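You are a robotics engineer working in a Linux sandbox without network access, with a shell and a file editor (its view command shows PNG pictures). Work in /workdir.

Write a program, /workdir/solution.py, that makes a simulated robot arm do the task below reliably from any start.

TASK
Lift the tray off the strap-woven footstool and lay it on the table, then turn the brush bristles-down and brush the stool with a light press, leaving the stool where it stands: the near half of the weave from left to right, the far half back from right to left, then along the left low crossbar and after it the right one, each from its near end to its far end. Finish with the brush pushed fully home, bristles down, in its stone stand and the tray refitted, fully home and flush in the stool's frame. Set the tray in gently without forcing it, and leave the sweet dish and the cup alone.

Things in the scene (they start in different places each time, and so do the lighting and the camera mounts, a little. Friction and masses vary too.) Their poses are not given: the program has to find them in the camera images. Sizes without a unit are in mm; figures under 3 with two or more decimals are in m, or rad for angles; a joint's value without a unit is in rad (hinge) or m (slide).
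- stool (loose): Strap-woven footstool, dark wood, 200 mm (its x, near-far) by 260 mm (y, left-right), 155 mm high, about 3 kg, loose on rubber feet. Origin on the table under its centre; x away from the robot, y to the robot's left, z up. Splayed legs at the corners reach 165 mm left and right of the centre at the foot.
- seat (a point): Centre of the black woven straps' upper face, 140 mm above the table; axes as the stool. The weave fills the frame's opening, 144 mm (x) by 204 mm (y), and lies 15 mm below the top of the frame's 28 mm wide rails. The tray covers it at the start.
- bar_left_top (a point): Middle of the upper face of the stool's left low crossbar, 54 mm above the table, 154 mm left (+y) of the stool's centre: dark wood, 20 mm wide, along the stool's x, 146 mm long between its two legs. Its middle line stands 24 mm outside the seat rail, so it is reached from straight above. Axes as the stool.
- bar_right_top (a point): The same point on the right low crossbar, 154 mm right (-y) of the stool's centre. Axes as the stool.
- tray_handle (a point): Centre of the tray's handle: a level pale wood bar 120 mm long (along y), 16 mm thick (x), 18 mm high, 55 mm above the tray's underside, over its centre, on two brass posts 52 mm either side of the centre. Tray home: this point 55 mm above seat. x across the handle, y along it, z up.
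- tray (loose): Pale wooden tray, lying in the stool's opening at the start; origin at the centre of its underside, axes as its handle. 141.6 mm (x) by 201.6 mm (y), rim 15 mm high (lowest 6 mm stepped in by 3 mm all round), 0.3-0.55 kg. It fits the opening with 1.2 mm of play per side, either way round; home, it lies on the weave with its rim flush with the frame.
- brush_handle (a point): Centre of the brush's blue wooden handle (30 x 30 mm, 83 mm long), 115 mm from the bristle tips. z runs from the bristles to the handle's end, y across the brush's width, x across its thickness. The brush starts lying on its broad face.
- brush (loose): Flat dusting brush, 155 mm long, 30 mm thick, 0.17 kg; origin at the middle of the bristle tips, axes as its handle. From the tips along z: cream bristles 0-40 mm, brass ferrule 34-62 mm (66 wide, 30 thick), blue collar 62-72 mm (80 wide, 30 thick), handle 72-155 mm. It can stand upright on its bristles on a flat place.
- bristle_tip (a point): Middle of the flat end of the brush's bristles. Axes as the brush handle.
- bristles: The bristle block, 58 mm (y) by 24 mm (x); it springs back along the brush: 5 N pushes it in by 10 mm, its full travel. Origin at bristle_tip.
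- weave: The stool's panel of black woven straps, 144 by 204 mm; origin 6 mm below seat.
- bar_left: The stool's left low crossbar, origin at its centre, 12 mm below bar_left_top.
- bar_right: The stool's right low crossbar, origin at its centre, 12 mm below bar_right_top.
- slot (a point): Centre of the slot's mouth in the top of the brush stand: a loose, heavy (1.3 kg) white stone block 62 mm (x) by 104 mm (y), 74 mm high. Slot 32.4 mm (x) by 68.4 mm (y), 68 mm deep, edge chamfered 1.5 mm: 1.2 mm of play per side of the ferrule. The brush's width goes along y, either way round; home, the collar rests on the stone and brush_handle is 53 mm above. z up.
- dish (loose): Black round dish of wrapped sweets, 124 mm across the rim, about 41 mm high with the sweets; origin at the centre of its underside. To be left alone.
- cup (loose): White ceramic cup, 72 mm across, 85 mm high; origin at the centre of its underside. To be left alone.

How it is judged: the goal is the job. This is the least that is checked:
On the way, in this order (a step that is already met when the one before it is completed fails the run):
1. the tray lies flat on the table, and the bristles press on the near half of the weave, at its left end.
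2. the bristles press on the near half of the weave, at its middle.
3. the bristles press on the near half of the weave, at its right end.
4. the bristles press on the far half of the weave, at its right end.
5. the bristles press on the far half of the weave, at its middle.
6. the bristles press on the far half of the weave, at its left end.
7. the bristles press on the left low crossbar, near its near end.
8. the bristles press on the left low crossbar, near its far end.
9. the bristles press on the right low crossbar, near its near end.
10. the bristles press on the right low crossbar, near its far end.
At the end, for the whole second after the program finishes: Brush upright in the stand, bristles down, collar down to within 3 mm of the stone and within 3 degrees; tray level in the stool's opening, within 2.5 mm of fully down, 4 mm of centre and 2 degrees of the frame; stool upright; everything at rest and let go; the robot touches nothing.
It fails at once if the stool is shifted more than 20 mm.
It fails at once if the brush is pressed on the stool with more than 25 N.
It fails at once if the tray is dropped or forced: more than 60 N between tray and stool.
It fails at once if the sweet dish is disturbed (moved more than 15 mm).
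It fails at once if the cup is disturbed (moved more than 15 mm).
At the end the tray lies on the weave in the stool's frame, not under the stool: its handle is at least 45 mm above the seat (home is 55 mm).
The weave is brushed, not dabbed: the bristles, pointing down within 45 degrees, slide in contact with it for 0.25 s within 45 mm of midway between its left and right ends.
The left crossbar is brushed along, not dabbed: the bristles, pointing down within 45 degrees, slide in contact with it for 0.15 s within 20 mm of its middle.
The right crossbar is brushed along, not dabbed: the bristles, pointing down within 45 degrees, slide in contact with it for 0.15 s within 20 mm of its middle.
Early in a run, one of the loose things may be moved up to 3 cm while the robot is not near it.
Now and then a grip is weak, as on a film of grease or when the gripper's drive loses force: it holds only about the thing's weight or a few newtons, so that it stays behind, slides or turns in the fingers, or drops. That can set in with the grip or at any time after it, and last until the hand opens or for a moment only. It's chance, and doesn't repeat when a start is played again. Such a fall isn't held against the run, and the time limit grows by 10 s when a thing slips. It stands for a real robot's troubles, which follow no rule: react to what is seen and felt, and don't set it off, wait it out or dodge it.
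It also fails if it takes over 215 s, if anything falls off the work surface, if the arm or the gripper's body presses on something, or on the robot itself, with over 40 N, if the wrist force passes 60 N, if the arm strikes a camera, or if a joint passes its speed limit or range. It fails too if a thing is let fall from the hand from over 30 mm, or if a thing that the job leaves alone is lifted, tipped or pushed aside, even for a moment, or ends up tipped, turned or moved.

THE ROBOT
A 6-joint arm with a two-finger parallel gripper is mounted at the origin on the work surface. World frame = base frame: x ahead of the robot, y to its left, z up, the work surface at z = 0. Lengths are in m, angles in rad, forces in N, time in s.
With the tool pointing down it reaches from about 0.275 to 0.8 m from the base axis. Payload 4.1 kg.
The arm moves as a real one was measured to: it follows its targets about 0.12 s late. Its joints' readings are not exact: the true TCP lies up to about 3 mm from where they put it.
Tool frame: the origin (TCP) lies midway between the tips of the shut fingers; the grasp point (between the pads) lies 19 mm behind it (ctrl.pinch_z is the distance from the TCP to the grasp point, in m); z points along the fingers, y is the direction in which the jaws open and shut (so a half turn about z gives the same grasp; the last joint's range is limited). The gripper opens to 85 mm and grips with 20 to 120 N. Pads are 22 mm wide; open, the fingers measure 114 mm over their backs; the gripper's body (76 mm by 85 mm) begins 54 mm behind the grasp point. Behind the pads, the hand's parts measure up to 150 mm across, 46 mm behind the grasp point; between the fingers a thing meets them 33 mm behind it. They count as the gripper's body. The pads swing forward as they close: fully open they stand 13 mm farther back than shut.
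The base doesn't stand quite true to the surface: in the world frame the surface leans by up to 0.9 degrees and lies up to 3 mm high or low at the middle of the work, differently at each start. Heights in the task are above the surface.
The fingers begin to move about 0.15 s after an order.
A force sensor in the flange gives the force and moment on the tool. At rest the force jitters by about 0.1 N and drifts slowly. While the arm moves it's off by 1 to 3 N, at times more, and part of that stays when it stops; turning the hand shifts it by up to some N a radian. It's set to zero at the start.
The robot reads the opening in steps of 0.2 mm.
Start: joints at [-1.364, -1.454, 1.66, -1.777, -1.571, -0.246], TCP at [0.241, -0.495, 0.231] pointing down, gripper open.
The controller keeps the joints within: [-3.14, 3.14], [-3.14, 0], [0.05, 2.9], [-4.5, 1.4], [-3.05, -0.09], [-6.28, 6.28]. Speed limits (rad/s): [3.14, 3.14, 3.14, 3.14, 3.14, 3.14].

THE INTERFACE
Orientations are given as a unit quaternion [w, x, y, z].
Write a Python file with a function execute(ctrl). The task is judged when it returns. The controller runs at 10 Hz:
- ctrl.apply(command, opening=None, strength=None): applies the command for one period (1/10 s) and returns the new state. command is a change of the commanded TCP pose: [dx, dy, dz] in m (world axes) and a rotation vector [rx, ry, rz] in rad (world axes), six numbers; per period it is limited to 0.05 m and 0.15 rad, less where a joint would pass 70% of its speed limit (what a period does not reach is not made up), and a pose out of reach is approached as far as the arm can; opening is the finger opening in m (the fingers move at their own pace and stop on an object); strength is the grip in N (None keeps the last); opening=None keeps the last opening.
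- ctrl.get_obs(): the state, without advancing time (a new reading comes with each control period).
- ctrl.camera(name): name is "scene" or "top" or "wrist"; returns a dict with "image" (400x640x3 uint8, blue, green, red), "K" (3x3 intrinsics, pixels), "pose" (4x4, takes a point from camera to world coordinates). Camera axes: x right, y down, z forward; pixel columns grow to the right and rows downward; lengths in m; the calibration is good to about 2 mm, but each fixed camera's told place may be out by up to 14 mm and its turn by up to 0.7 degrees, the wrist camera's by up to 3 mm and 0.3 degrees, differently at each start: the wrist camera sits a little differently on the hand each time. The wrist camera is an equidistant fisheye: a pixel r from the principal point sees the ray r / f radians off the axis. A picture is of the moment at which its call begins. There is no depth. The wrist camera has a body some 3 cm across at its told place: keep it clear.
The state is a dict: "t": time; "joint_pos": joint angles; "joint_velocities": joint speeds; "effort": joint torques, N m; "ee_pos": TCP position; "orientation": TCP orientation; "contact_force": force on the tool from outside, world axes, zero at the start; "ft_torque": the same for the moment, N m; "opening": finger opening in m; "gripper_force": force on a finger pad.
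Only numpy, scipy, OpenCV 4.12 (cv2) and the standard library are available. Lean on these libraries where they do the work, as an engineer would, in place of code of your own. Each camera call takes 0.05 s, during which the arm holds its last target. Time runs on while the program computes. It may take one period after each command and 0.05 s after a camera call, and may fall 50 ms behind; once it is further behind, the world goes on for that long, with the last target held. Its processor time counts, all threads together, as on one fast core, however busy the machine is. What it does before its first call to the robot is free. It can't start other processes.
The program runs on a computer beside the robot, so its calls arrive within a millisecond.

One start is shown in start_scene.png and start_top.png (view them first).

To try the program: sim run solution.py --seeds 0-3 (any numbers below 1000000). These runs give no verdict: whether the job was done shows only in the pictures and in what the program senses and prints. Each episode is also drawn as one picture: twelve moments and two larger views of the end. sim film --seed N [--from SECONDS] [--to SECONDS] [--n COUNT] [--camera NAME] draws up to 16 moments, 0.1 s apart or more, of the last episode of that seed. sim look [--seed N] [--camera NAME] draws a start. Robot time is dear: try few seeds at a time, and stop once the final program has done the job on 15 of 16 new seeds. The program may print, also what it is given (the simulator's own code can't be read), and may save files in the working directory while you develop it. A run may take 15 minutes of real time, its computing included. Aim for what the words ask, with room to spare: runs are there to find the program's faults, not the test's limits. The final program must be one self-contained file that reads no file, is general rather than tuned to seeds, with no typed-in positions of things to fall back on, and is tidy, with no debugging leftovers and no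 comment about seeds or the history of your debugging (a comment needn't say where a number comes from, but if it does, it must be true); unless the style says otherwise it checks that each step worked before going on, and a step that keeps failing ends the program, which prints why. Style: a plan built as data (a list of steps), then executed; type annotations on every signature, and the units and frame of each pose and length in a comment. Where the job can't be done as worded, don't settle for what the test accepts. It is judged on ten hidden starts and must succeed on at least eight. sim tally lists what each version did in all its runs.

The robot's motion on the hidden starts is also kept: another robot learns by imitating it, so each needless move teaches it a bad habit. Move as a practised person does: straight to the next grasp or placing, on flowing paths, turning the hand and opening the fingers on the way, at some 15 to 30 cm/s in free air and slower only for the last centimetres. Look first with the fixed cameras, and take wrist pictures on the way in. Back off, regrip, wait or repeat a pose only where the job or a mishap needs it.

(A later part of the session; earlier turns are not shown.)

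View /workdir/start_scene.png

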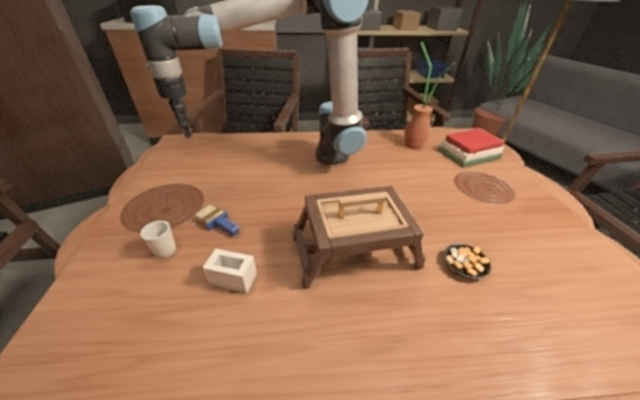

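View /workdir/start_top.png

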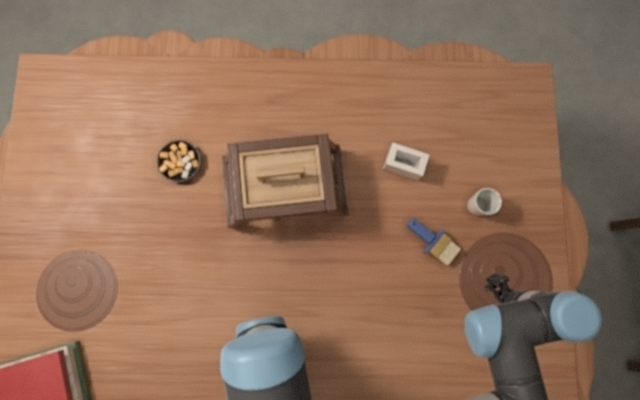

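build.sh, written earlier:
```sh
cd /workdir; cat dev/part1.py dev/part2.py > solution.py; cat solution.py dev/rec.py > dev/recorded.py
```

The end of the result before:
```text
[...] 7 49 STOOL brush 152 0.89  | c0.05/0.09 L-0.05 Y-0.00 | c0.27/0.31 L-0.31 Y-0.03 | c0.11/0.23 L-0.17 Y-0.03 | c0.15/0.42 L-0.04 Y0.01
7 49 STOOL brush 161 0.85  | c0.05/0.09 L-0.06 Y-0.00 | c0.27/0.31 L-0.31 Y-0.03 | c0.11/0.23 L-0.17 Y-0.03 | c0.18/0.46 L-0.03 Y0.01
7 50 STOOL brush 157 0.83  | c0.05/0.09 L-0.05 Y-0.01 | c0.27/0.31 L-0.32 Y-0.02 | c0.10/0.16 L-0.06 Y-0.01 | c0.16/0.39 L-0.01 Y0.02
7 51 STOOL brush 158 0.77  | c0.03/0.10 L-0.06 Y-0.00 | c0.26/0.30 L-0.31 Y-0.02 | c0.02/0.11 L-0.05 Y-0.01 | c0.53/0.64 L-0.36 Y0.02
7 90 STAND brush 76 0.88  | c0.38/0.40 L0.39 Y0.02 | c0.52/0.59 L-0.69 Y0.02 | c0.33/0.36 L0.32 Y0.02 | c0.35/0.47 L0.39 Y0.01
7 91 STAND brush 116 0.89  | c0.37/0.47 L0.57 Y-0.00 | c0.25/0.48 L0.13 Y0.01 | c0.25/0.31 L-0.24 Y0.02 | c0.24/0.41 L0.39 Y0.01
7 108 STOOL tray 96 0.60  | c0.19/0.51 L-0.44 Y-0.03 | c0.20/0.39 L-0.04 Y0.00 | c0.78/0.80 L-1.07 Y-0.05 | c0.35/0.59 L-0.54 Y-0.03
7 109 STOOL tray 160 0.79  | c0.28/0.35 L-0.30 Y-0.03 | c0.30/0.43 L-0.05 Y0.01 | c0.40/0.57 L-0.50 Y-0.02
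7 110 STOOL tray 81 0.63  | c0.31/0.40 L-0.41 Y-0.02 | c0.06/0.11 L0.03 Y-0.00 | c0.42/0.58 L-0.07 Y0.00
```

```bash
cd /workdir && cp solution.py dev/old_a.py && python3 - <<'E'
p='dev/part1.py';s=open(p).read()
def rep(a,b):
    global s
    assert s.count(a)==1,(s.count(a),a); s=s.replace(a,b)
rep("""    tinted: slice = field(default_factory=lambda: slice(None))
""","""    tinted: slice = field(default_factory=lambda: slice(None))
    pale: bool = False                        # clearly lighter inside its edges than outside them
""")
rep("height=0.015, period=np.pi, edges=edges(TRAY_RIM, 5, 0.5, TOP, False),","height=0.015, period=np.pi, edges=edges(TRAY_RIM, 5, 0.5, TOP, False), pale=True,")
rep('''def edge_offsets(view: View, where: Array, normal: Array, reach: float) -> tuple[Array, Array]:
    """Offset (pixels) along each normal to the clearest nearby edge, and that edge's contrast."""''',
'''def edge_offsets(view: View, where: Array, normal: Array, reach: float,
                 darkening: bool) -> tuple[Array, Array]:
    """Offset (pixels) along each normal to the clearest nearby edge, and that edge's contrast.

    With darkening, only edges count at which the picture gets clearly darker along the normal.
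    """''')
rep("""    before, here, after = contrast[:, :-2]""","""    if darkening:
        contrast = np.maximum(-slope.mean(-1) - 0.07, 0)
    before, here, after = contrast[:, :-2]""")
rep("""        offset, contrast = edge_offsets(view, where, normal, reach)
        pull = np.einsum('ni,nij->nj', normal, slopes)
""","""        normal *= np.where(np.einsum('ni,nij,nj->n', normal, slopes, outward) < 0, -1, 1)[:, None]
        offset, contrast = edge_offsets(view, where, normal, reach, shape.pale)
        pull = np.einsum('ni,nij->nj', normal, slopes)
""")
rep("""    change, pose = np.zeros(6), guess
""","""    outward = points * (1 - along) * [1, 1, 0]
    change, pose = np.zeros(6), guess
""")
rep("""    agreed: float   # share of them that lie on an edge in the picture, in the worst direction
""","""    agreed: float   # share of them that lie on an edge in the picture, in the worst direction
    clarity: float  # 0 to 1: how strong those edges are, over all the points in view
""")
rep("return Fit(guess, len(points), 0.0)","return Fit(guess, len(points), 0.0, 0.0)")
rep("""    return Fit(pose, len(points), float(min(shares)) if len(shares) > 1 else 0.0)""",
"""    return Fit(pose, len(points), float(min(shares)) if len(shares) > 1 else 0.0,
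               float(np.mean(agreed * np.minimum(contrast / 0.3, 1))))""")
open(p,'w').write(s)
p='dev/part2.py';s=open(p).read()
a=s.index("            tracking = fit.good and");b=s.index("        if fit.good:\n            thing.pose, thing.sighted")
s=s[:a]+"""            if view.shows(carry(guess, shape.edges.points[::5])).mean() > 0.45:
                found, score = self.search_near(shape, view, guess, 0.045)
                away = unit((found[:3, 3] - view.eye) * [1, 1, 0])
                for offset in (0, 0.008, -0.008) if score > 0.3 else ():
                    moved = fit_edges(shape, shift(*offset * away) @ found, view, doubt)
                    fit = moved if moved.clarity > fit.clarity + 0.03 else fit
                    if fit.good and (fit is moved or misfit(shape, fit.pose, moved.pose) < 0.003):
                        break
"""+s[b:]
open(p,'w').write(s)
E
sh dev/build.sh
cat > dev/t21.py <<'E'
# basin test of Scene.sight on recorded pictures
from tools import *
import sys,importlib,types;sys.path.insert(0,'.');sys.path.insert(0,'dev');S=importlib.import_module(sys.argv[1])
rng=np.random.default_rng(0)
def scene(r,k):
    c=r['pics'][k];T=tcp(c['obs']);sc=S.Scene.__new__(S.Scene);sc.arm=types.SimpleNamespace(time=100.)
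    for n in 'stool stand tray brush cup dish'.split(): setattr(sc,n,S.Thing(n,getattr(S,n.upper()),c['poses'][n]))
    sc.held=getattr(sc,c['held']) if c['held'] else None
    v=S.View(c['image'],c['K'],T@S.inv(r['mount'])@S.inv(T)@c['pose'],True,[(S.hand_boxes(c['obs']['opening']),T)])
    if sc.held:v.screens.append((sc.held.shape.solid+[[-.002],[.002]],T@c['grip']))
    return sc,v
if __name__=='__main__':
  for n in map(int,sys.argv[3:]):
    r=load(n);seen=set()
    for e in r['ev']:
        if e[2]=='fit' and e[3] in sys.argv[2].split(',') and e[5]>=35 and e[1]>1 and e[1] not in seen:
            k=e[1];name=e[3].split('_')[-1].lower();c=r['pics'][k]
            if c['held']==name:continue
            seen.add(k);res=[];ts=[]
            base=r['pics'][min(k+3,len(r['pics'])-1)]['poses'][name] if name in('stool','stand') else c['poses'][name] if e[6]<.6 else e[4]
            for i in range(10):
                sc,v=scene(r,k);th=getattr(sc,name);th.shape=getattr(S,e[3])
                th.pose=S.displaced(base,np.r_[rng.uniform(-.014,.014,2),0],np.r_[0,0,rng.normal()*.03])
                t=time.process_time();ok=sc.sight(th,v);ts.append(time.process_time()-t)
                if ok:res.append((th.steady_pose@S.inv(th.shape.rest)@S.shift(z=th.shape.height))[:3,3]*1e3)
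            res=np.array(res)
            if len(res):
                m=np.median(res,0);d=np.linalg.norm(res-m,axis=1);print(n,k,e[3],e[5],'ok',len(res),m,'outl',d[d>2.5],'ms %.0f %.0f'%(1e3*np.median(ts),1e3*max(ts)))
            else:print(n,k,e[3],e[5],'none')
E
python3 dev/t21.py solution SEATED_TRAY,TRAY 2 3 4 5 6 7
```

```bash
cd /workdir && python3 dev/t21.py solution STOOL,STAND,BRUSH 2 3 4 5 6 7
```

```text
2 2 SEATED_TRAY 39 ok 2 [546.8  34.8 155.4] outl [5. 5.] ms 19 51
2 7 SEATED_TRAY 51 ok 2 [549.3  44.  152.5] outl [] ms 15 18
2 8 SEATED_TRAY 72 ok 10 [549.   44.9 152. ] outl [] ms 54 66
2 9 SEATED_TRAY 76 ok 10 [548.5  45.  151.9] outl [] ms 46 61
2 19 TRAY 74 ok 10 [ 349.4 -124.8   15.2] outl [] ms 50 67
2 107 TRAY 76 ok 10 [ 349.5 -124.8   15.4] outl [] ms 43 62
2 108 TRAY 105 ok 10 [ 349.6 -124.8   15.3] outl [] ms 51 86
2 109 TRAY 78 ok 10 [ 349.4 -124.9   15.1] outl [] ms 50 78
2 120 TRAY 74 ok 10 [548.1  45.1 152. ] outl [] ms 52 71
3 2 SEATED_TRAY 58 ok 10 [533.3 -28.4 154.3] outl [ 6.1  2.5 17.5  3.8  6.6  3.   7.4] ms 70 99
3 7 SEATED_TRAY 65 ok 10 [534.3 -21.9 153.2] outl [] ms 45 60
3 8 SEATED_TRAY 79 ok 10 [533.5 -21.8 153. ] outl [] ms 51 66
3 9 SEATED_TRAY 74 ok 10 [533.4 -21.7 152.8] outl [] ms 56 80
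3 22 TRAY 74 ok 10 [ 260.1 -199.9   11.5] outl [] ms 72 113
3 116 TRAY 74 ok 10 [ 260.1 -200.3   14.4] outl [] ms 54 75
3 117 TRAY 121 ok 10 [ 259.1 -199.9   12.2] outl [] ms 54 59
3 118 TRAY 82 ok 10 [ 259.7 -200.1   10.7] outl [] ms 46 59
3 119 TRAY 74 ok 10 [ 260.1 -199.9   10.7] outl [6.7] ms 40 64
3 131 TRAY 74 ok 10 [534.2 -18.2 153.7] outl [3.3 3.3 3.3 3.3 3.4 3.4 3.3 3.3 3.3 3.3] ms 40 57
4 2 SEATED_TRAY 52 ok 9 [569.6  -0.6 155.9] outl [3.  4.1 5.6 9.1 8.7 3.3] ms 70 79
4 3 SEATED_TRAY 51 ok 9 [569.7  -1.8 155.9] outl [ 3.3 19.9  4.9  6.4  4.7] ms 19 24
4 7 SEATED_TRAY 47 ok 4 [559.3   2.6 154.6] outl [ 3.6 10.6] ms 20 25
4 8 SEATED_TRAY 74 ok 10 [569.7   1.9 154.9] outl [] ms 72 84
4 9 SEATED_TRAY 72 ok 10 [569.3   1.9 154.8] outl [] ms 53 59
4 19 TRAY 72 ok 10 [319.6 -50.2  17.7] outl [15.7] ms 49 58
4 84 TRAY 43 ok 3 [319.9 -49.8  17.8] outl [] ms 20 26
4 85 TRAY 98 ok 10 [320.  -50.2  17.4] outl [20.7 20.7 20.7 20.7] ms 58 79
4 86 TRAY 85 ok 10 [319.8 -50.2  17.6] outl [] ms 64 82
4 87 TRAY 72 ok 8 [319.5 -50.1  17.6] outl [] ms 52 100
4 99 TRAY 72 ok 2 [568.7   1.6 154.9] outl [] ms 20 25
5 2 SEATED_TRAY 45 ok 10 [523.9 -32.5 154.8] outl [2.9 3.7 6.2 7.5 3.7 6.8] ms 23 115
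5 6 SEATED_TRAY 36 none
5 7 SEATED_TRAY 66 ok 8 [524.1 -27.1 151.8] outl [] ms 43 53
5 8 SEATED_TRAY 78 ok 10 [523.9 -26.6 151.3] outl [] ms 56 71
5 9 SEATED_TRAY 74 ok 10 [523.8 -26.6 151.2] outl [] ms 45 53
5 21 TRAY 74 ok 10 [ 290.6 -125.2    8. ] outl [] ms 53 89
5 88 TRAY 76 ok 10 [ 290.3 -124.5    7.3] outl [] ms 50 57
5 89 TRAY 102 ok 10 [ 290.6 -125.2    7.7] outl [] ms 55 80
5 90 TRAY 78 ok 10 [ 290.6 -125.2    7.9] outl [] ms 51 89
5 101 TRAY 53 ok 3 [513.9 -27.6 151.6] outl [10.9] ms 16 22
6 2 SEATED_TRAY 53 ok 10 [552.8 -16.1 154.3] outl [ 2.9  7.1 10.4  5.9] ms 63 87
6 7 SEATED_TRAY 60 ok 3 [549.8 -16.6 154.9] outl [] ms 23 25
6 8 SEATED_TRAY 80 ok 10 [549.4 -16.2 154.9] outl [] ms 54 78
6 9 SEATED_TRAY 74 ok 10 [549.2 -16.1 154.9] outl [] ms 46 57
6 19 TRAY 74 ok 10 [ 310.  -125.4   17.8] outl [] ms 54 64
6 80 TRAY 45 ok 1 [ 311.1 -121.    15.6] outl [] ms 19 22
6 81 TRAY 130 ok 2 [ 310.9 -125.6   18. ] outl [] ms 50 56
6 82 TRAY 96 ok 10 [ 310.6 -125.6   17.7] outl [] ms 62 104
6 83 TRAY 79 ok 10 [ 310.3 -125.5   17.8] outl [] ms 51 78
6 84 TRAY 76 ok 10 [ 310.  -125.4   17.7] outl [] ms 55 71
6 96 TRAY 74 ok 10 [548.3 -16.3 155. ] outl [] ms 44 67
7 2 SEATED_TRAY 53 ok 10 [561.3  23.8 152.9] outl [18.8 18.6  3.7  3.3 18.7  2.9  4.  27.2] ms 18 79
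7 3 SEATED_TRAY 40 ok 2 [562.   22.7 154.3] outl [] ms 15 21
7 7 SEATED_TRAY 38 ok 2 [559.9  17.8 153.4] outl [3.9 3.9] ms 18 21
7 8 SEATED_TRAY 71 ok 10 [561.6  28.6 153.6] outl [] ms 48 62
7 9 SEATED_TRAY 78 ok 10 [561.4  29.  153.7] outl [] ms 55 66
7 10 SEATED_TRAY 72 ok 10 [561.1  29.  153.5] outl [] ms 54 63
7 29 TRAY 76 ok 10 [321.2  19.4  13.6] outl [] ms 61 93
7 101 TRAY 58 ok 10 [321.3  28.9   6.1] outl [ 3.   3.5 15.8 10.3] ms 24 89
7 102 TRAY 130 ok 10 [322.4  18.9  15.2] outl [] ms 65 77
7 103 TRAY 105 ok 10 [321.7  19.   14.4] outl [] ms 59 67
7 104 TRAY 81 ok 10 [321.5  18.9  14.2] outl [] ms 63 68
7 105 TRAY 77 ok 10 [321.1  19.5  14. ] outl [] ms 51 69
```

```text
2 23 BRUSH 221 ok 10 [ 406.7 -435.9   25.3] outl [4.1] ms 96 135
2 24 BRUSH 257 ok 10 [ 407.2 -436.1   25.7] outl [] ms 72 93
2 25 BRUSH 258 ok 10 [ 407.  -436.9   24.8] outl [] ms 67 74
2 26 BRUSH 251 ok 10 [ 406.9 -436.9   24.7] outl [] ms 76 96
2 27 BRUSH 245 ok 10 [ 406.7 -437.2   24.6] outl [] ms 89 113
2 32 BRUSH 245 ok 10 [ 409.6 -430.3   24.6] outl [] ms 86 101
2 33 BRUSH 251 ok 10 [ 409.6 -430.3   24.6] outl [] ms 72 95
2 34 BRUSH 245 ok 10 [ 409.5 -430.4   24.7] outl [] ms 78 98
2 44 BRUSH 241 none
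2 45 BRUSH 243 none
2 49 STOOL 35 none
2 50 STOOL 137 ok 9 [548.8  45.1 149. ] outl [20.7  4.7  6.4  4.8  3.2] ms 108 135
2 51 STOOL 177 ok 10 [550.   45.1 149.4] outl [] ms 106 139
2 52 STOOL 91 ok 3 [553.4  45.6 146.7] outl [ 5.7 15.1  9.6] ms 21 25
2 88 STAND 74 ok 8 [608.6 320.5  73.5] outl [2.9 3.8 3.8] ms 22 25
2 90 STAND 131 ok 1 [605.1 327.1  72.7] outl [] ms 95 131
2 91 STAND 189 none
2 92 STAND 115 ok 10 [604.9 330.4  70. ] outl [] ms 57 65
2 102 BRUSH 93 none
2 112 STOOL 99 ok 4 [549.3  51.5 150.8] outl [5.8 6.1 9.9] ms 21 27
2 113 STOOL 140 ok 4 [551.6  45.4 150.4] outl [] ms 32 139
2 114 STOOL 82 ok 4 [548.   50.1 150.4] outl [6.5 6.7 6.8 6.4] ms 28 31
3 24 BRUSH 84 ok 1 [ 403.9 -394.2   24.1] outl [] ms 27 123
3 25 BRUSH 221 none
3 26 BRUSH 254 ok 10 [ 408.1 -397.    19.6] outl [] ms 84 104
3 27 BRUSH 251 ok 10 [ 408.2 -396.    19. ] outl [] ms 71 81
3 28 BRUSH 247 ok 10 [ 407.8 -396.3   18.3] outl [] ms 82 92
3 32 BRUSH 245 ok 10 [ 411.3 -389.9   18.3] outl [] ms 79 109
3 33 BRUSH 251 ok 10 [ 411. -390.   18.] outl [] ms 85 111
3 34 BRUSH 245 ok 10 [ 410.7 -390.3   17.9] outl [] ms 72 97
3 39 STOOL 39 none
3 40 STOOL 173 ok 8 [533.5 -20.1 152.6] outl [] ms 80 138
3 76 STAND 80 ok 8 [ 645.8 -294.5   70.9] outl [13.6] ms 37 64
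3 77 STAND 143 ok 10 [ 646.8 -293.1   70.5] outl [] ms 57 85
3 78 STAND 126 ok 5 [ 647.4 -292.    70.1] outl [] ms 86 100
3 87 STAND 130 none
3 88 STAND 122 ok 2 [ 647.5 -291.6   70.8] outl [] ms 90 130
3 113 BRUSH 93 none
3 122 STOOL 57 ok 2 [523.  -21.6 152.9] outl [6.9 6.9] ms 23 32
3 123 STOOL 67 ok 6 [535.1 -22.8 152.2] outl [3.2] ms 19 23
3 124 STOOL 80 ok 4 [535.2 -22.3 151.8] outl [] ms 21 26
3 125 STOOL 48 none
4 23 BRUSH 254 ok 10 [ 428.3 -374.    29. ] outl [] ms 82 115
4 24 BRUSH 254 ok 10 [ 428.5 -374.3   28.6] outl [] ms 80 121
4 25 BRUSH 249 ok 10 [ 427.7 -375.7   26.8] outl [] ms 79 89
4 32 STOOL 162 ok 5 [569.8   2.5 154.1] outl [2.8] ms 95 134
4 68 STAND 120 ok 8 [610.9 338.5  69.2] outl [2.6] ms 69 90
4 69 STAND 157 ok 10 [609.6 331.5  71.8] outl [] ms 62 71
4 70 STAND 198 ok 10 [609.4 331.6  71.8] outl [] ms 67 87
4 71 STAND 191 ok 10 [609.1 331.1  72. ] outl [] ms 101 128
4 72 STAND 123 ok 10 [607.8 330.4  72.9] outl [] ms 67 88
4 80 BRUSH 117 none
4 90 STOOL 106 ok 5 [563.4  16.1 156.7] outl [17.5  7.4 13. ] ms 28 44
4 91 STOOL 153 ok 6 [568.6   2.1 154.6] outl [3.3 4. ] ms 85 125
4 92 STOOL 70 ok 2 [566.6   3.2 156.8] outl [] ms 20 28
5 25 BRUSH 254 ok 10 [ 407.5 -412.9   19.4] outl [] ms 102 130
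5 26 BRUSH 252 ok 10 [ 407.  -414.1   17. ] outl [] ms 81 114
5 27 BRUSH 247 ok 10 [ 406.5 -414.6   16.3] outl [] ms 83 107
5 33 STOOL 114 ok 5 [523.7 -26.8 151.9] outl [6.2] ms 26 35
5 70 STAND 36 ok 1 [608.4 326.8  72. ] outl [] ms 18 24
5 71 STAND 81 ok 2 [607.5 319.8  73.8] outl [] ms 22 100
5 72 STAND 148 ok 3 [607.6 320.9  73.3] outl [] ms 103 117
5 73 STAND 167 ok 1 [606.8 319.9  73.9] outl [] ms 93 110
5 74 STAND 122 ok 10 [606.2 319.9  74.2] outl [] ms 62 83
5 75 STAND 115 none
5 83 BRUSH 93 none
5 93 STOOL 101 ok 3 [516.2 -28.6 154. ] outl [5.5] ms 22 26
5 94 STOOL 162 ok 8 [520.9 -27.7 154.4] outl [] ms 56 86
5 95 STOOL 73 ok 5 [521.5 -26.4 153. ] outl [13.2  2.7] ms 20 24
6 23 BRUSH 256 ok 10 [ 396.9 -412.6   28.1] outl [] ms 73 99
6 24 BRUSH 251 ok 10 [ 397.  -414.7   25.9] outl [] ms 74 94
6 25 BRUSH 245 ok 10 [ 396.7 -414.6   25.9] outl [] ms 97 109
6 31 STOOL 116 ok 3 [549.8 -16.5 153.7] outl [] ms 18 25
6 69 STAND 108 ok 10 [ 602.4 -334.2   73. ] outl [] ms 55 81
6 70 STAND 118 ok 10 [ 602.2 -334.    73. ] outl [] ms 43 55
6 78 BRUSH 119 none
6 87 STOOL 96 ok 2 [560.6 -16.  151.1] outl [3.6 3.6] ms 18 29
6 88 STOOL 137 ok 3 [552.3 -16.4 152.8] outl [8.] ms 18 100
6 89 STOOL 84 ok 4 [557.6 -17.  152.2] outl [5.6 4.7 4.5 4.8] ms 20 28
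7 33 BRUSH 182 ok 10 [ 410.8 -386.9   20.3] outl [] ms 87 106
7 34 BRUSH 256 ok 10 [ 411.6 -387.9   19.1] outl [] ms 82 91
7 35 BRUSH 251 ok 10 [ 412.  -387.8   18.8] outl [] ms 72 99
7 36 BRUSH 245 ok 10 [ 411.6 -388.4   17.8] outl [] ms 100 108
7 42 STOOL 70 ok 1 [561.7  28.7 153. ] outl [] ms 29 34
7 43 STOOL 134 ok 2 [560.9  27.5 154.3] outl [] ms 36 44
7 44 STOOL 72 ok 2 [559.4  29.5 154.5] outl [] ms 19 29
7 45 STOOL 70 ok 3 [560.8  29.3 154.2] outl [] ms 23 25
7 46 STOOL 73 ok 2 [563.   32.4 150.1] outl [] ms 27 29
7 47 STOOL 92 none
7 48 STOOL 151 ok 4 [561.3  28.9 152.7] outl [] ms 35 101
7 49 STOOL 152 ok 10 [562.2  29.5 152.8] outl [] ms 83 95
7 50 STOOL 157 ok 10 [562.3  29.7 152.8] outl [] ms 70 95
7 51 STOOL 158 ok 7 [561.3  28.8 153. ] outl [6.1] ms 44 96
7 52 STOOL 93 none
7 90 STAND 90 ok 10 [ 615.7 -325.4   68.2] outl [] ms 63 67
7 91 STAND 116 ok 2 [ 616.  -325.2   68.6] outl [] ms 92 117
7 99 BRUSH 144 none
7 108 STOOL 96 ok 3 [560.1  29.8 154.2] outl [10.8] ms 21 29
7 109 STOOL 160 ok 9 [559.8  29.  153.8] outl [4.3 8.2 2.5 8.4 8.3] ms 94 120
7 110 STOOL 81 ok 1 [558.   30.9 155.5] outl [] ms 20 30
```

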